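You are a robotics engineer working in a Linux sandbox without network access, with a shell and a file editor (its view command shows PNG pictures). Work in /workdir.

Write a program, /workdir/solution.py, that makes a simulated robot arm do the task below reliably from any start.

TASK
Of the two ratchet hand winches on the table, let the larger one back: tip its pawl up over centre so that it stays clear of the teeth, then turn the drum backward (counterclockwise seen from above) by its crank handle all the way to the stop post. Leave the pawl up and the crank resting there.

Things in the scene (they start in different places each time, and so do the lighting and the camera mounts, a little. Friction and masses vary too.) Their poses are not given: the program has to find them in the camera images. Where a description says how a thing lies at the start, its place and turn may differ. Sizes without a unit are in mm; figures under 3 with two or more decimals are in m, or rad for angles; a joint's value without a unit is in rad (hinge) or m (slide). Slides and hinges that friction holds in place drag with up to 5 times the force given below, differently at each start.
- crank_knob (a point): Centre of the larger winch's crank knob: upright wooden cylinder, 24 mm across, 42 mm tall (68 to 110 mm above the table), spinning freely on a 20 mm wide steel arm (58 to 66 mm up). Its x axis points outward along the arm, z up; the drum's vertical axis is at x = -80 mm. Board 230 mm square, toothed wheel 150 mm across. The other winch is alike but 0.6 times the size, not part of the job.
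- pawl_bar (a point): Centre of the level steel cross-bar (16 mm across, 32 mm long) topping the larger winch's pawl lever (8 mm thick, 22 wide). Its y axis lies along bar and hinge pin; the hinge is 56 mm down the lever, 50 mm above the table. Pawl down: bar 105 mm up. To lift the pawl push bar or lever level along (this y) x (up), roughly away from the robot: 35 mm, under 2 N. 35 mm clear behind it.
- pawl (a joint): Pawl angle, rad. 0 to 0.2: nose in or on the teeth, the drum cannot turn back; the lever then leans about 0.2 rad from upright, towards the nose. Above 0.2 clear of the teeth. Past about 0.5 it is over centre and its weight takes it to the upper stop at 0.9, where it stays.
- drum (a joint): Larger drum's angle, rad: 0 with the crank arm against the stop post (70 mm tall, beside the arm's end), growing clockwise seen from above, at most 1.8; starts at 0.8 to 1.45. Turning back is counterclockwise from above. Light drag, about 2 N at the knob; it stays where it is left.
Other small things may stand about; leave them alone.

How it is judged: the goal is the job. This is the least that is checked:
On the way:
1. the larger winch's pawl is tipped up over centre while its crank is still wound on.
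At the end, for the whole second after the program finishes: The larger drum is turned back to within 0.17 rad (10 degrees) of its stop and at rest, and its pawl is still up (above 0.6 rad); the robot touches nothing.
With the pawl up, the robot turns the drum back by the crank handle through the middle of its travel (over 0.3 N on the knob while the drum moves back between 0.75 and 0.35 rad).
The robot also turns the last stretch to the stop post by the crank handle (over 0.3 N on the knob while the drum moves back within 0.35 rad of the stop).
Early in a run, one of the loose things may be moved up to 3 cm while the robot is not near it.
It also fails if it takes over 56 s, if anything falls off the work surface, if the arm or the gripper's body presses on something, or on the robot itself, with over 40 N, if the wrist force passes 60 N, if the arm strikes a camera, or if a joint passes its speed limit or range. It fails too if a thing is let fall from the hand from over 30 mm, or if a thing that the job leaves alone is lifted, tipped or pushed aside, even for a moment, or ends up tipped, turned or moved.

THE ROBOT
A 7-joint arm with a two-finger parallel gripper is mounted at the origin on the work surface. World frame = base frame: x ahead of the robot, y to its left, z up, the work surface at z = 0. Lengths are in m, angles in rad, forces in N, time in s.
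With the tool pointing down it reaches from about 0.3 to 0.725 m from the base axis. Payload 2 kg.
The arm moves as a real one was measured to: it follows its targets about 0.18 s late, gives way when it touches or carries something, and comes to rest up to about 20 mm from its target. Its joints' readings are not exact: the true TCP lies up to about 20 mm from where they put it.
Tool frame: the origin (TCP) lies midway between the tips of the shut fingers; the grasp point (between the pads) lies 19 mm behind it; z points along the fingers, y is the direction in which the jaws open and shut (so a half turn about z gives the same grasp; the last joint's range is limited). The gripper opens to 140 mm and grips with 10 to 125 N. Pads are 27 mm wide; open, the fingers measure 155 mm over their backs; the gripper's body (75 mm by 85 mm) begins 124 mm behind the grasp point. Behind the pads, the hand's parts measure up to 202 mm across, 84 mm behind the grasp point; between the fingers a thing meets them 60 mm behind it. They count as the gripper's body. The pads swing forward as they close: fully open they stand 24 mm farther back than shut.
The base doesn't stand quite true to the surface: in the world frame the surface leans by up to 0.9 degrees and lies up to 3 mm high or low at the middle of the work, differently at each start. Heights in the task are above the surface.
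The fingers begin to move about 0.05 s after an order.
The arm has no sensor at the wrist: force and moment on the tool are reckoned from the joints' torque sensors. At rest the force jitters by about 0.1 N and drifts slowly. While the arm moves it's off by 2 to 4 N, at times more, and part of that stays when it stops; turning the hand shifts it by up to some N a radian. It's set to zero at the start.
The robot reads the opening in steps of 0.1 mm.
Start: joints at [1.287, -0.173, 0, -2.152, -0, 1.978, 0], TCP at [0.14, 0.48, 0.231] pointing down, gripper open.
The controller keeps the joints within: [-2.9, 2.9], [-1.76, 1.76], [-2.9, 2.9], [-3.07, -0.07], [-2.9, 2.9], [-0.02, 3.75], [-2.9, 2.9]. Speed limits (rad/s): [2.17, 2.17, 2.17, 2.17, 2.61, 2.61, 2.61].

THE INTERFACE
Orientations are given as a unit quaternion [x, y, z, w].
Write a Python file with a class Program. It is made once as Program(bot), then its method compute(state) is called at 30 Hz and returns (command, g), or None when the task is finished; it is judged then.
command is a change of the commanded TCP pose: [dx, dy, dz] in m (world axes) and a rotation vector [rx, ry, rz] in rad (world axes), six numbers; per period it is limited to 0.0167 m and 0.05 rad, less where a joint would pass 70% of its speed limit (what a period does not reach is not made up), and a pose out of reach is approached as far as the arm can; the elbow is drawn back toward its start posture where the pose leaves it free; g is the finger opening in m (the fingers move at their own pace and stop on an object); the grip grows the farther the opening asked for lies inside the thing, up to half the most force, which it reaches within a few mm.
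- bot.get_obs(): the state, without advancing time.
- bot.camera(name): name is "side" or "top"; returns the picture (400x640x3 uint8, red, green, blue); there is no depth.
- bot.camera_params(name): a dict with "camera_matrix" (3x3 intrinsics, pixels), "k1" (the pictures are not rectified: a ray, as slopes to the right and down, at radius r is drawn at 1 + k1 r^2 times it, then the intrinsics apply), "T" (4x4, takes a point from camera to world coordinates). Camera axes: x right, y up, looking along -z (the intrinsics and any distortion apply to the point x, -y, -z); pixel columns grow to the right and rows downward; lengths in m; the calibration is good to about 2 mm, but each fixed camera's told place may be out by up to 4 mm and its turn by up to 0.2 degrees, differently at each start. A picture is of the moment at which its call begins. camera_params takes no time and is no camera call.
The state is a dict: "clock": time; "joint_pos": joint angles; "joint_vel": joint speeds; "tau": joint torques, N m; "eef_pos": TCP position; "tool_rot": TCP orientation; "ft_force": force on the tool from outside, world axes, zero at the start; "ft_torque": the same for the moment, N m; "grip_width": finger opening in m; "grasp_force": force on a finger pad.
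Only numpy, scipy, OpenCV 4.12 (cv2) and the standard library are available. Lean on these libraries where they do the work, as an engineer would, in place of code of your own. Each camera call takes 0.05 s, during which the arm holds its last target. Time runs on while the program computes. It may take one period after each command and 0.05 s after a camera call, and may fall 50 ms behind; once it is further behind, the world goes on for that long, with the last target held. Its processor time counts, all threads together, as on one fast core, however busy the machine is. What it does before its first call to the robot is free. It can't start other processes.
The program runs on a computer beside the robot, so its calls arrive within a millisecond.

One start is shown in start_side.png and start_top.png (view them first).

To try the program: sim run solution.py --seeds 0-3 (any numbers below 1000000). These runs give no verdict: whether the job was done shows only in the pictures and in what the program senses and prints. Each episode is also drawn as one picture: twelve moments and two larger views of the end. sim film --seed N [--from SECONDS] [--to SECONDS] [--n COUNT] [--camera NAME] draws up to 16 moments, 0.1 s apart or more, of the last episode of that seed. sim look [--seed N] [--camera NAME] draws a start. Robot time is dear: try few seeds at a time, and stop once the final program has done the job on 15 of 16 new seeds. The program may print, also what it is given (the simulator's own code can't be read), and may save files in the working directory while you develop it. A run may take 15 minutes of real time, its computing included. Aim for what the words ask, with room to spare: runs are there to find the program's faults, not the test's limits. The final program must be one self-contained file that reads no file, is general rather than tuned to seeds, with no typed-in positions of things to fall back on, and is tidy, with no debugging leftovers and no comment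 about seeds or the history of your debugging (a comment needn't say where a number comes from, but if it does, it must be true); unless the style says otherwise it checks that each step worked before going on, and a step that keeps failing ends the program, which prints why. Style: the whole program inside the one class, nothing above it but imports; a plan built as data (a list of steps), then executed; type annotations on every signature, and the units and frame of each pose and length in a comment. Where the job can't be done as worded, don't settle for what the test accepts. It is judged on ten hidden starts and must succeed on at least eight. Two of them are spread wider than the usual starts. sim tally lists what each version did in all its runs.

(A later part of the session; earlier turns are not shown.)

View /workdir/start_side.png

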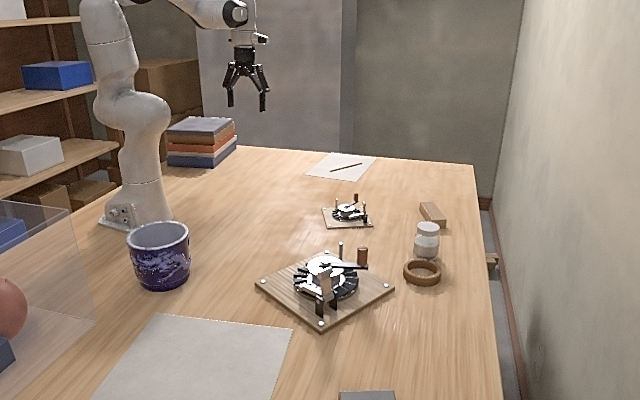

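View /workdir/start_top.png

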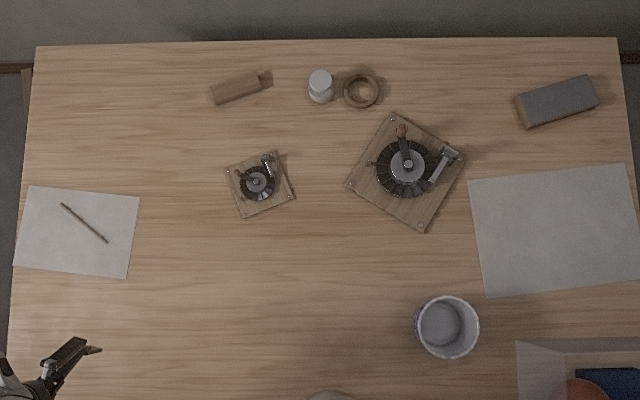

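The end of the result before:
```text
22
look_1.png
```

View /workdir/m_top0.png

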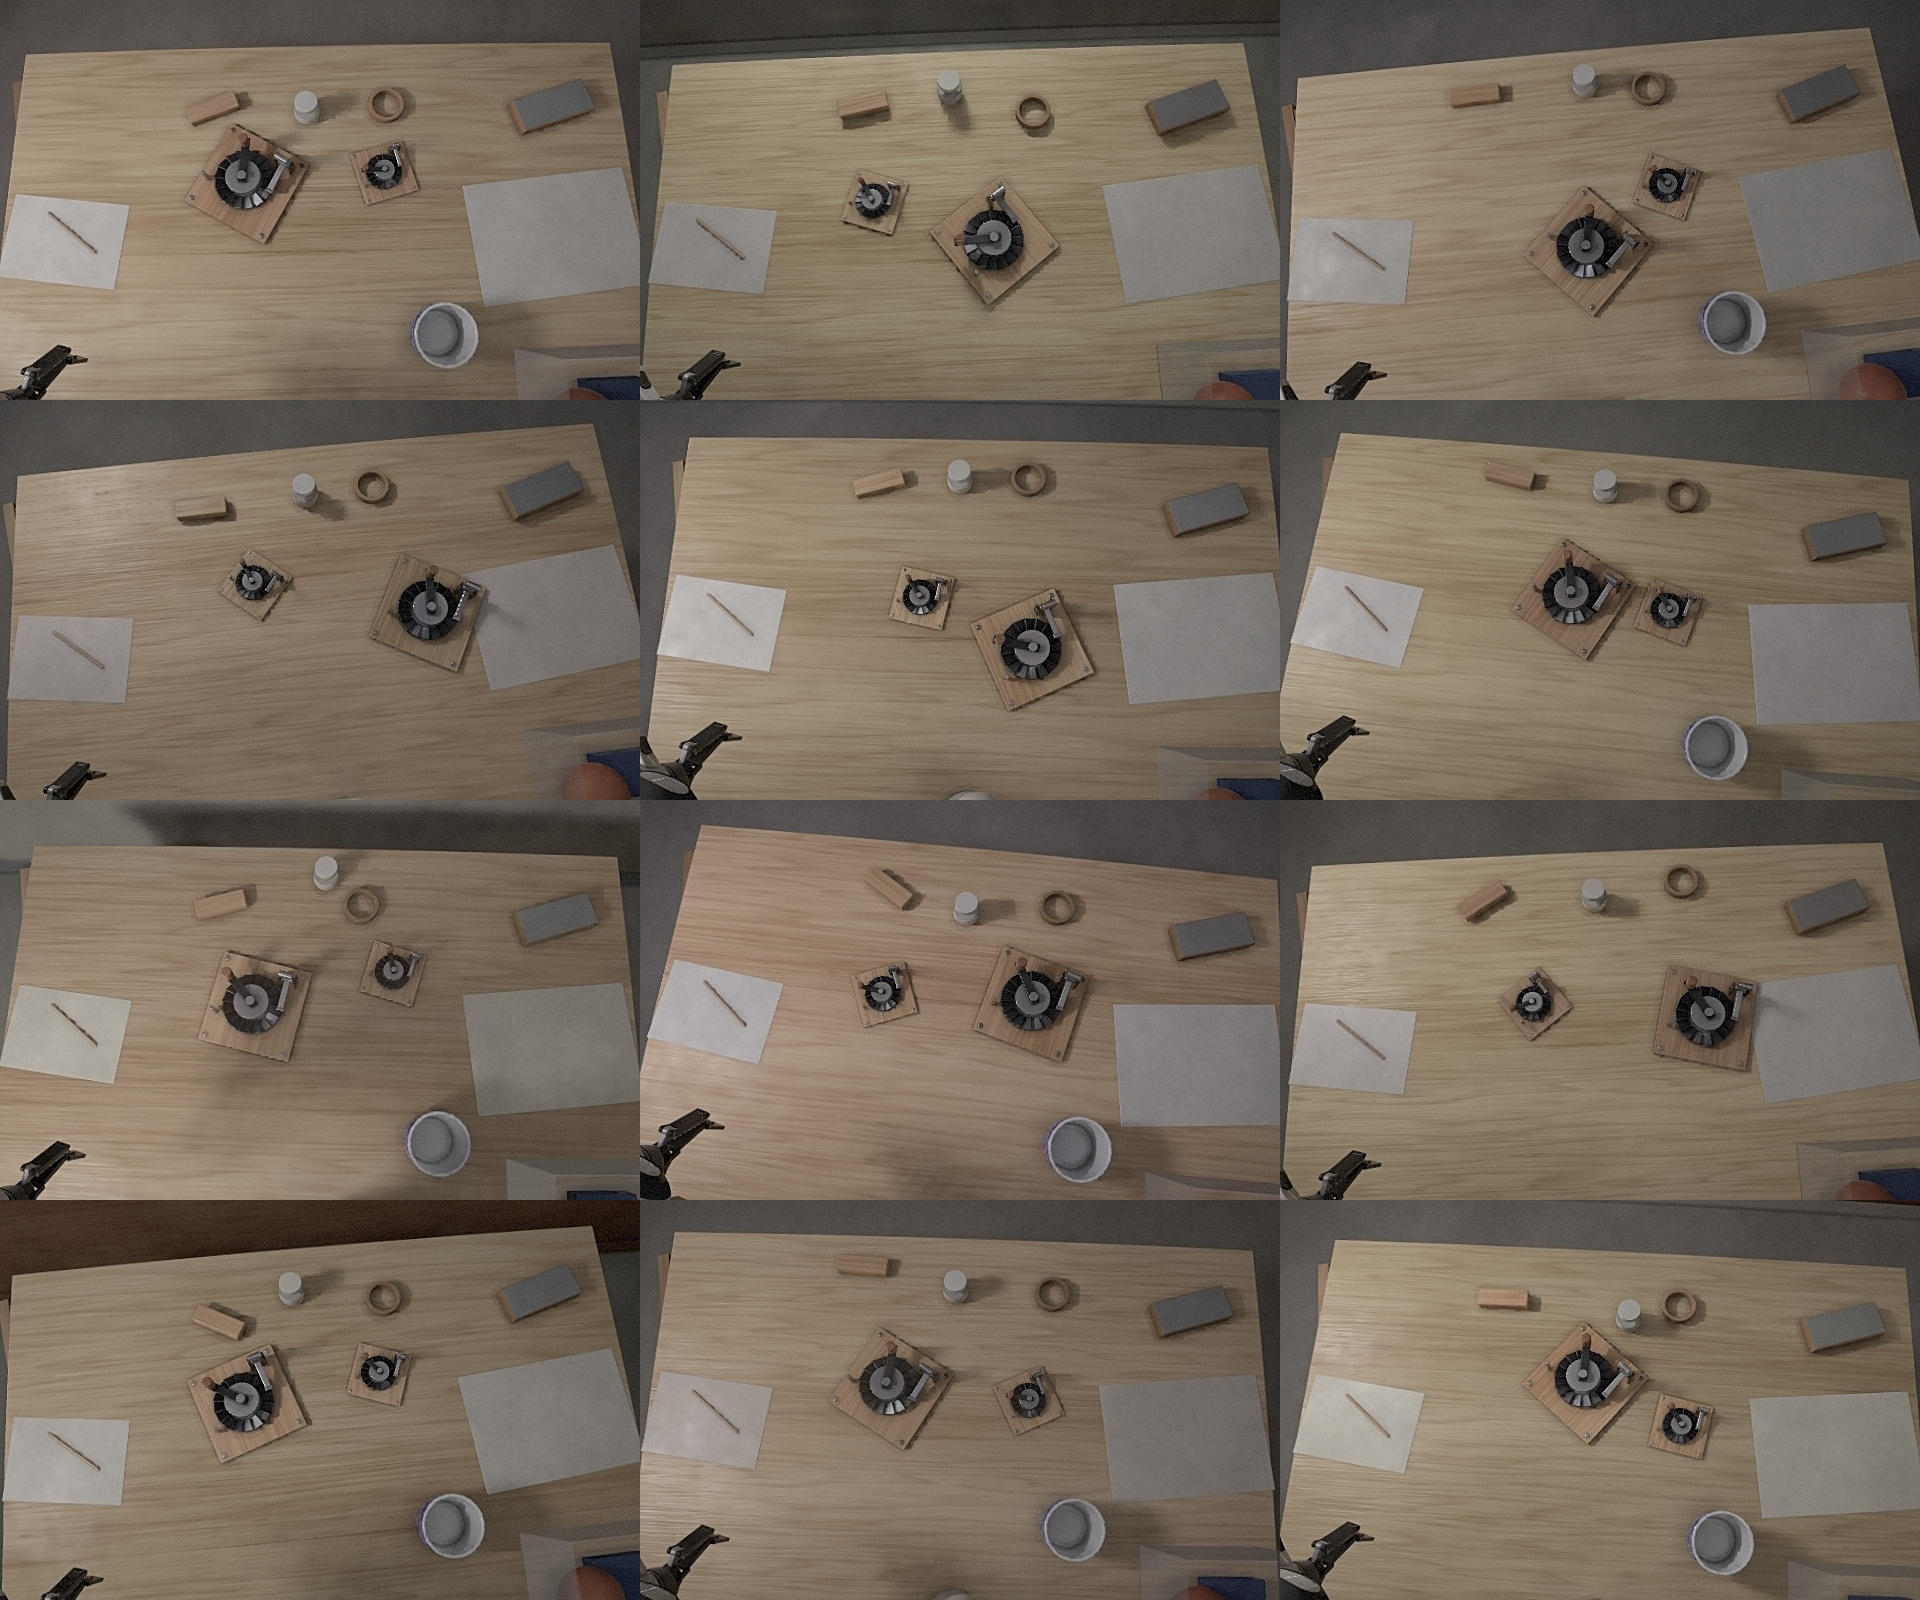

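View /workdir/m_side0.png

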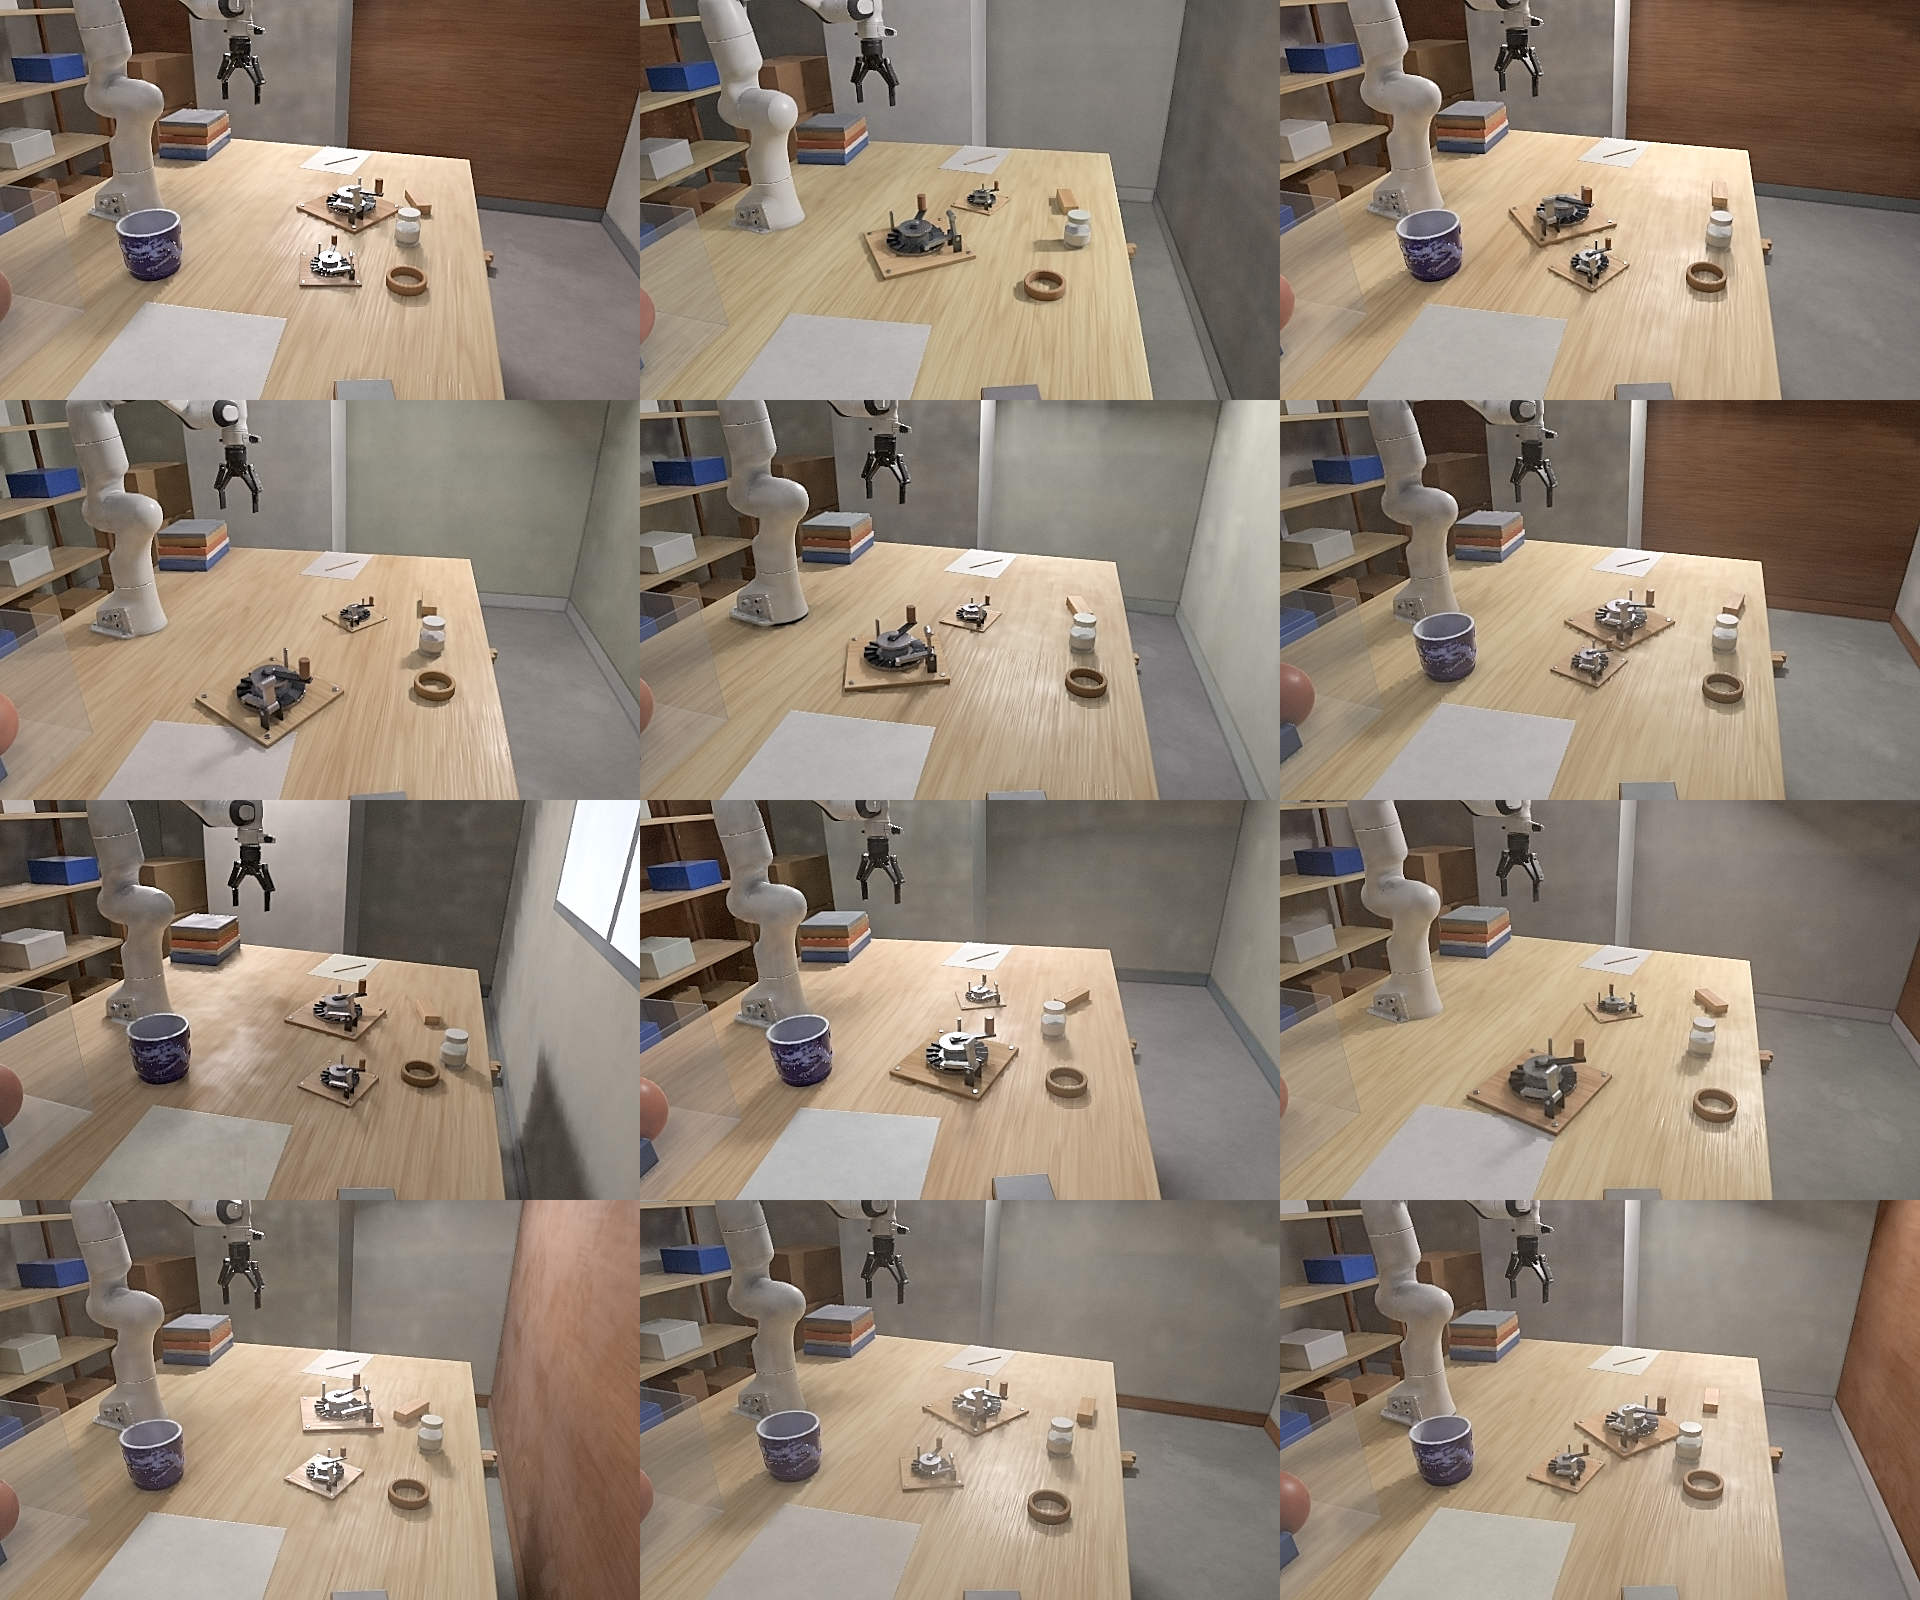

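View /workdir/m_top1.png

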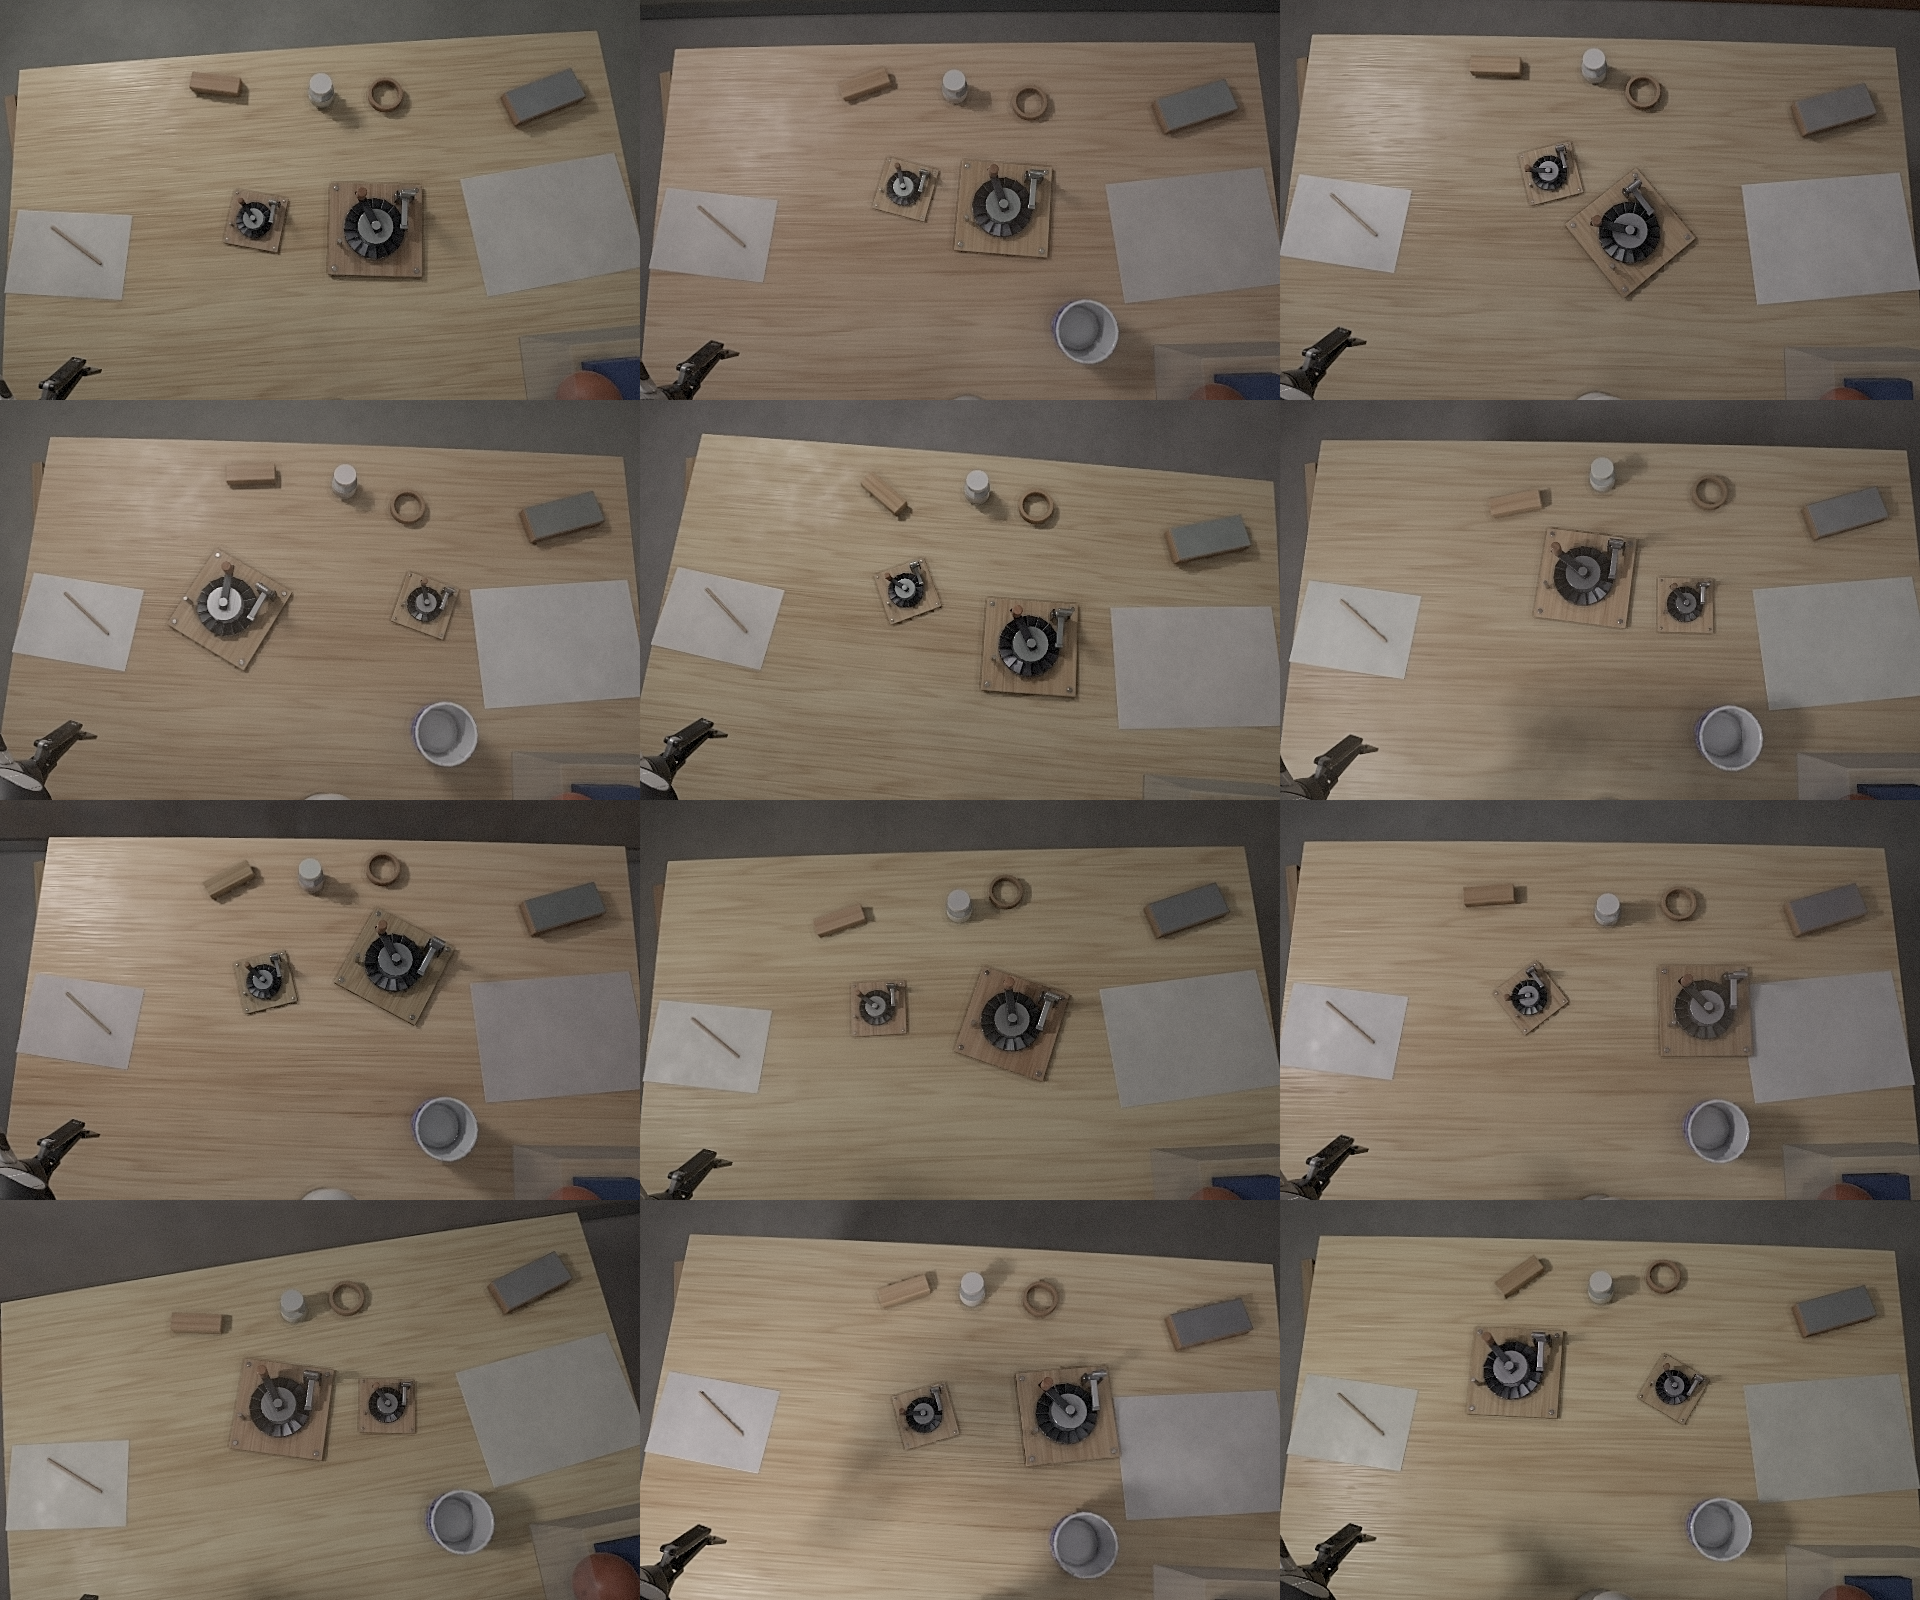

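```bash
cd /workdir; cat > lib.py <<'E'
import numpy as np, cv2, pickle
def load(i): return pickle.load(open('data/s%02d.pkl'%i,'rb'))
def proj(c,P):
    T=c['T'];K=c['camera_matrix'];p=(np.asarray(P,float)-T[:3,3])@T[:3,:3]
    u=np.stack([p[...,0]/-p[...,2],p[...,1]/p[...,2]],-1)
    u=u*(1+c['k1']*(u**2).sum(-1,keepdims=True))
    return u*[K[0,0],K[1,1]]+K[:2,2]
def ray(c,uv):
    K=c['camera_matrix'];d=(np.asarray(uv,float)-K[:2,2])/[K[0,0],K[1,1]];u=d
    for _ in range(8):u=d/(1+c['k1']*(u**2).sum())
    r=c['T'][:3,:3]@[u[0],-u[1],-1];return c['T'][:3,3],r/np.linalg.norm(r)
def rect(img,c,cx,cy,yaw,z,half,res):
    g=np.arange(half,-half-1e-9,-res);X,Y=np.meshgrid(g,g,indexing='ij')
    P=np.stack([cx+np.cos(yaw)*X-np.sin(yaw)*Y,cy+np.sin(yaw)*X+np.cos(yaw)*Y,X*0+z],-1)
    return cv2.remap(img,proj(c,P).astype('f4'),None,cv2.INTER_CUBIC)
def chroma(img):
    f=cv2.GaussianBlur(img.astype('f4'),(0,0),0.7);return (f[...,0]-f[...,2])/(f[...,0]+f[...,2]+20)
E
cat > a.py <<'E'
from lib import *
out=[];o2=[];C=[]
for i in range(24):
    img,c=load(i)['top'];ch=chroma(img)
    R=rect(ch,c,.55,0,0,.03,.45,.004)
    g=np.arange(-26,27)*.004;r=np.hypot(*np.meshgrid(g,g))
    t=(r>.075).astype('f4')
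    L=rect(img.mean(2).astype('f4'),c,.55,0,0,.03,.45,.004)
    s=cv2.matchTemplate(R,t,cv2.TM_CCOEFF_NORMED)+cv2.matchTemplate(L,((r>.075)|(r<.042)).astype('f4'),cv2.TM_CCOEFF_NORMED)
    a,b=np.unravel_index(s.argmax(),s.shape);cx=1.0-(a+26)*.004;cy=.45-(b+26)*.004
    print(i,round(cx,3),round(cy,3),s.max());C.append((cx,cy))
    out.append(np.clip(rect(img,c,cx,cy,0,.03,.16,.001)*1.5,0,255).astype('u1')[...,::-1]);o2.append(np.clip(rect(ch,c,cx,cy,0,.03,.16,.001)*800+40,0,255).astype('u1'))
np.save('C.npy',C)
for n,o in (('z',out),('z2',o2)):cv2.imwrite(n+'.png',np.vstack([np.hstack(o[k*6:k*6+6]) for k in range(4)]))
E
python3 a.py
```

View /workdir/z.png

View /workdir/z2.png

```text
0 0.604 0.186 1.4271932
1 0.448 -0.062 1.610744
2 0.44 0.046 1.5181346
3 0.488 -0.254 1.585207
4 0.412 -0.146 1.6129618
5 0.556 0.094 1.4881523
6 0.54 0.166 1.409445
7 0.56 -0.15 1.5692785
8 0.504 -0.25 1.6125109
9 0.56 0.186 1.5052364
10 0.556 0.178 1.3443346
11 0.596 0.07 1.4884655
12 0.468 -0.122 1.5572758
13 0.52 -0.09 1.5092773
14 0.448 -0.07 1.5903745
15 0.508 0.262 1.391968
16 0.456 -0.158 1.5489442
17 0.596 0.074 1.4661429
18 0.624 -0.158 1.5261264
19 0.504 -0.122 1.5141912
20 0.512 -0.27 1.4182769
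21 0.564 0.098 1.4209042
22 0.524 -0.238 1.6128829
23 0.6 0.23 1.4694324
```

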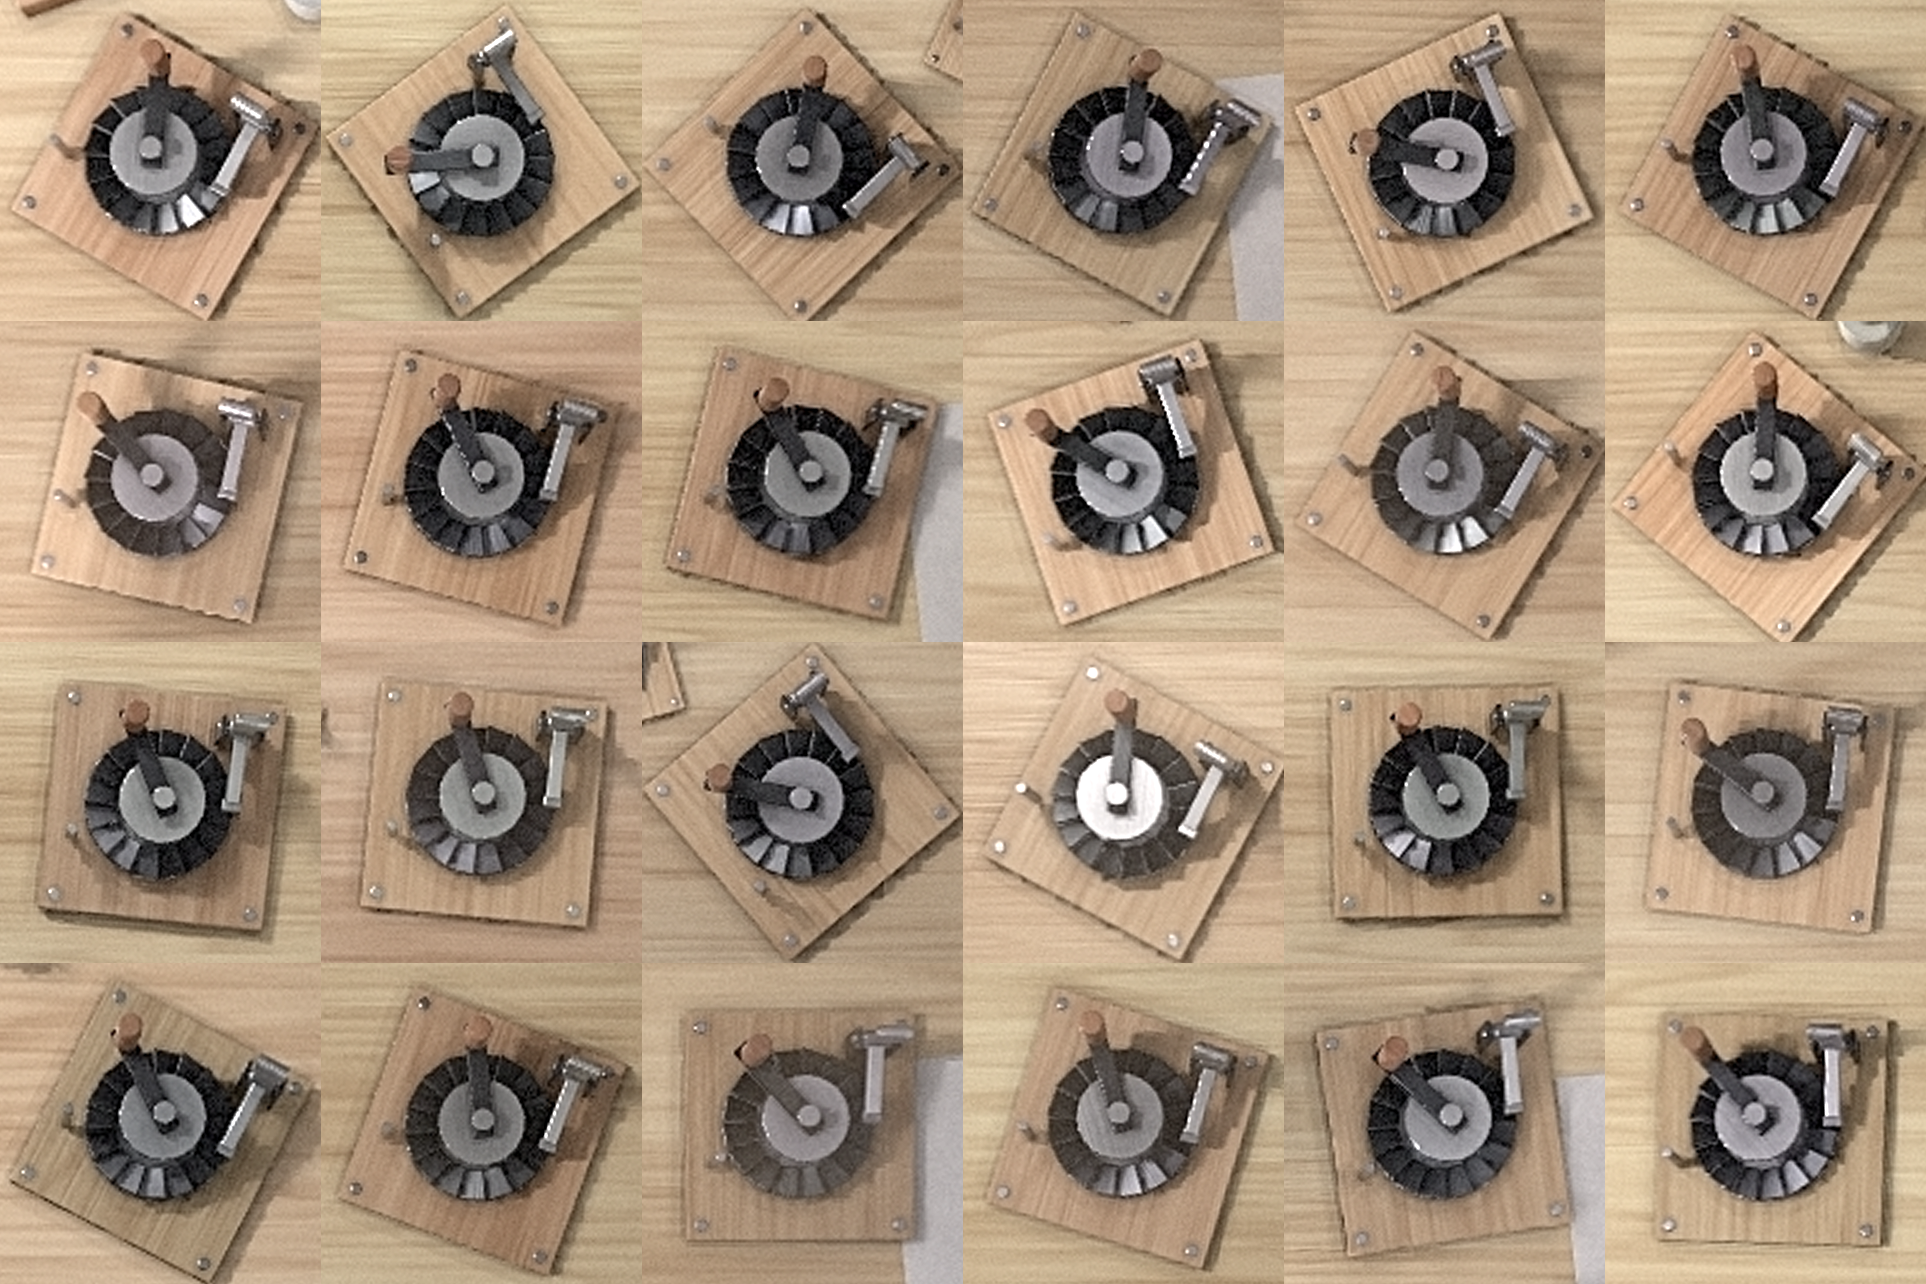

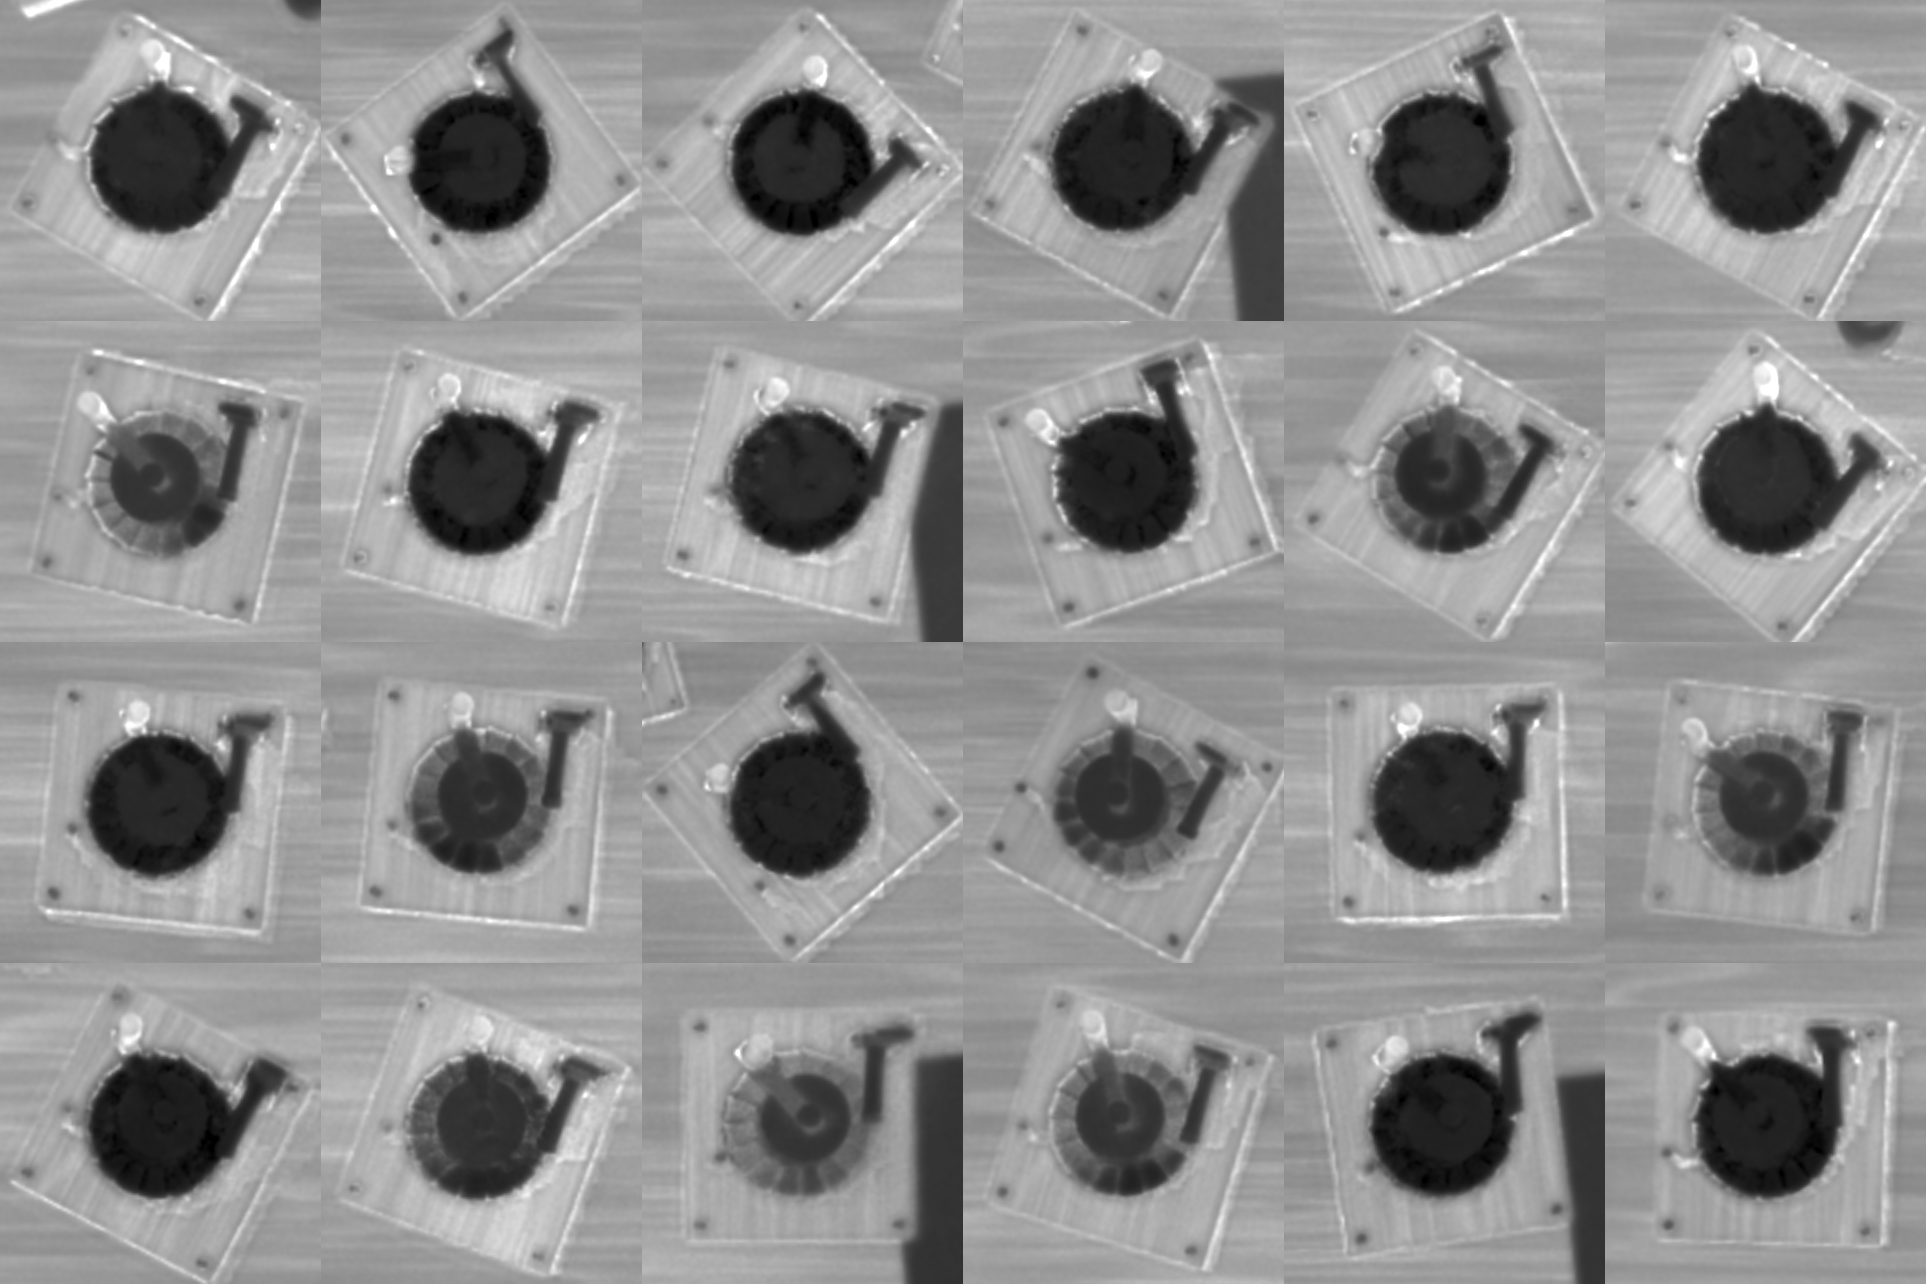

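```bash
cd /workdir; cat > b.py <<'E'
from lib import *
from scipy.optimize import minimize
from scipy.ndimage import map_coordinates as mc
C=np.load('C.npy')
def samp(im,c,P):
    uv=proj(c,P);return mc(im,[uv[...,1],uv[...,0]],order=1,mode='nearest')
def W(p,P):
    c,s=np.cos(p[2]),np.sin(p[2]);return P@np.array([[c,s,0],[-s,c,0],[0,0,1]])+[p[0],p[1],0]
a=np.linspace(0,2*np.pi,72,endpoint=False);U=np.stack([np.cos(a),np.sin(a),0*a],1)
res=[]
for i in range(24):
    img,c=load(i)['top'];L=np.log(cv2.GaussianBlur(img.astype('f4').mean(2),(0,0),.6)+15);ch=chroma(img)
    def circ(p,z): 
        o=np.array([p[0],p[1],z]);return np.clip(samp(L,c,o+U*(p[2]-.002))-samp(L,c,o+U*(p[2]+.002)),-.5,.5).mean()
    r=minimize(lambda p:-circ(p/1e3,.055),np.r_[C[i],.042]*1e3,method='Nelder-Mead',options=dict(initial_simplex=np.r_[C[i],.042]*1e3+np.vstack([np.zeros(3),2*np.eye(3)]))).x/1e3
    r2=minimize(lambda p:circ(p/1e3,.025),np.r_[C[i],.074]*1e3,method='Nelder-Mead',options=dict(initial_simplex=np.r_[C[i],.074]*1e3+np.vstack([np.zeros(3),2*np.eye(3)]))).x/1e3
    t=np.linspace(-.1,.1,41)
    def board(p,z=.012):
        s=0
        for k in range(4):
            q=(p[0],p[1],p[2]+k*np.pi/2)
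            f=lambda d:samp(L,c,W(q,np.stack([t*0+.115+d,t,t*0+z],1))).mean()
            s+=f(-.003)-f(.0015)
        return s
    ys=np.radians(np.arange(-45,45,.5));y=ys[np.argmax([board((r[0],r[1],y)) for y in ys])]
    pa=np.stack([np.linspace(.02,.07,10),np.full(10,-.073),np.full(10,.05)],1)
    y=min([y-np.pi/2,y,y+np.pi/2],key=lambda y:samp(ch,c,W((r[0],r[1],y),pa)).mean())
    print(i,(r*1e3).round(1),((r2-r*[1,1,0])*1e3).round(1),np.degrees(y).round(1));res.append((r[0],r[1],y))
np.save('P.npy',res)
o=[]
for z in (.012,.03,.05,.07,.09,.11):
    m=np.mean([rect(load(i)['top'][0],load(i)['top'][1],*res[i],z,.15,.0005) for i in range(24)],0)
    m=np.clip(m*1.6,0,255).astype('u1')[...,::-1].copy()
    for k in range(0,601,100):
        for j in range(0,601,100):cv2.drawMarker(m,(k,j),(0,255,0),cv2.MARKER_CROSS,8)
    cv2.putText(m,str(z),(10,30),0,1,(0,0,255));o.append(m)
cv2.imwrite('z.png',np.vstack([np.hstack(o[:3]),np.hstack(o[3:])]))
o=[]
for i in (1,4,14,16,22,9,3,8):
    img,c=load(i)['side'];u,v=proj(c,[res[i][0],res[i][1],.05]).astype(int)
    o.append(cv2.resize(img[v-50:v+50,u-60:u+60,::-1],None,fx=4,fy=4,interpolation=cv2.INTER_CUBIC))
cv2.imwrite('z2.png',np.vstack([np.hstack(o[:4]),np.hstack(o[4:])]))
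E
python3 b.py
```

View /workdir/z.png

View /workdir/z2.png

```text
0 [606.5 189.6  42.6] [-1.5 -4.7 76.4] -30.0
1 [448.3 -62.   42.5] [-2.9  1.8 74.7] 36.0
2 [439.1  48.8  42. ] [-1.1 -1.9 75.7] -46.0
3 [ 491.3 -255.6   42.6] [-3.2  2.7 74.5] -26.0
4 [ 409.1 -144.1   41.9] [-0.4 -0.4 74. ] 25.0
5 [557.7  94.2  41.9] [-3.1 -1.8 74.9] -23.0
6 [540.1 167.9  42.7] [-1.7 -0.7 74.2] -13.5
7 [ 560.9 -146.7   42.7] [-1.9 -1.6 74.8] -12.5
8 [ 508.8 -249.5   42.8] [-3.6  0.4 74.9] -10.0
9 [562.8 187.6  42.7] [-2.4 -2.5 74.8] 16.5
10 [559.3 178.4  42.4] [-2.3 -2.6 75.7] -31.0
11 [597.9  71.1  42.4] [-2.9 -0.8 74.5] -39.5
12 [ 467.8 -120.9   42.2] [-1.2  0.  74.7] -5.5
13 [522.6 -88.9  41.8] [-2.  -0.2 75. ] -5.0
14 [447.6 -67.8  43. ] [-1.1  0.9 75.3] 40.5
15 [508.2 260.2  42.2] [ 0.1  0.3 74.5] -28.0
16 [ 458.3 -158.    43.1] [-1.6  1.5 75.3] 1.5
17 [596.7  74.3  42.3] [-1.5 -1.1 75.3] -8.0
18 [ 624.7 -156.8   42.2] [-2.8 -0.7 75.2] -28.5
19 [ 501.4 -118.8   42.4] [-1.3 -2.3 74.9] 108.0
20 [ 512.9 -267.2   42.7] [-0.9 -0.8 75.1] 0.5
21 [566.9 100.1  42.4] [-2.9 -2.4 75.9] -12.0
22 [ 524.4 -235.9   41.8] [-0.2 -1.  74.4] 6.0
23 [600.7 233.8  42.5] [-2.3 -6.  76.2] 3.0
```

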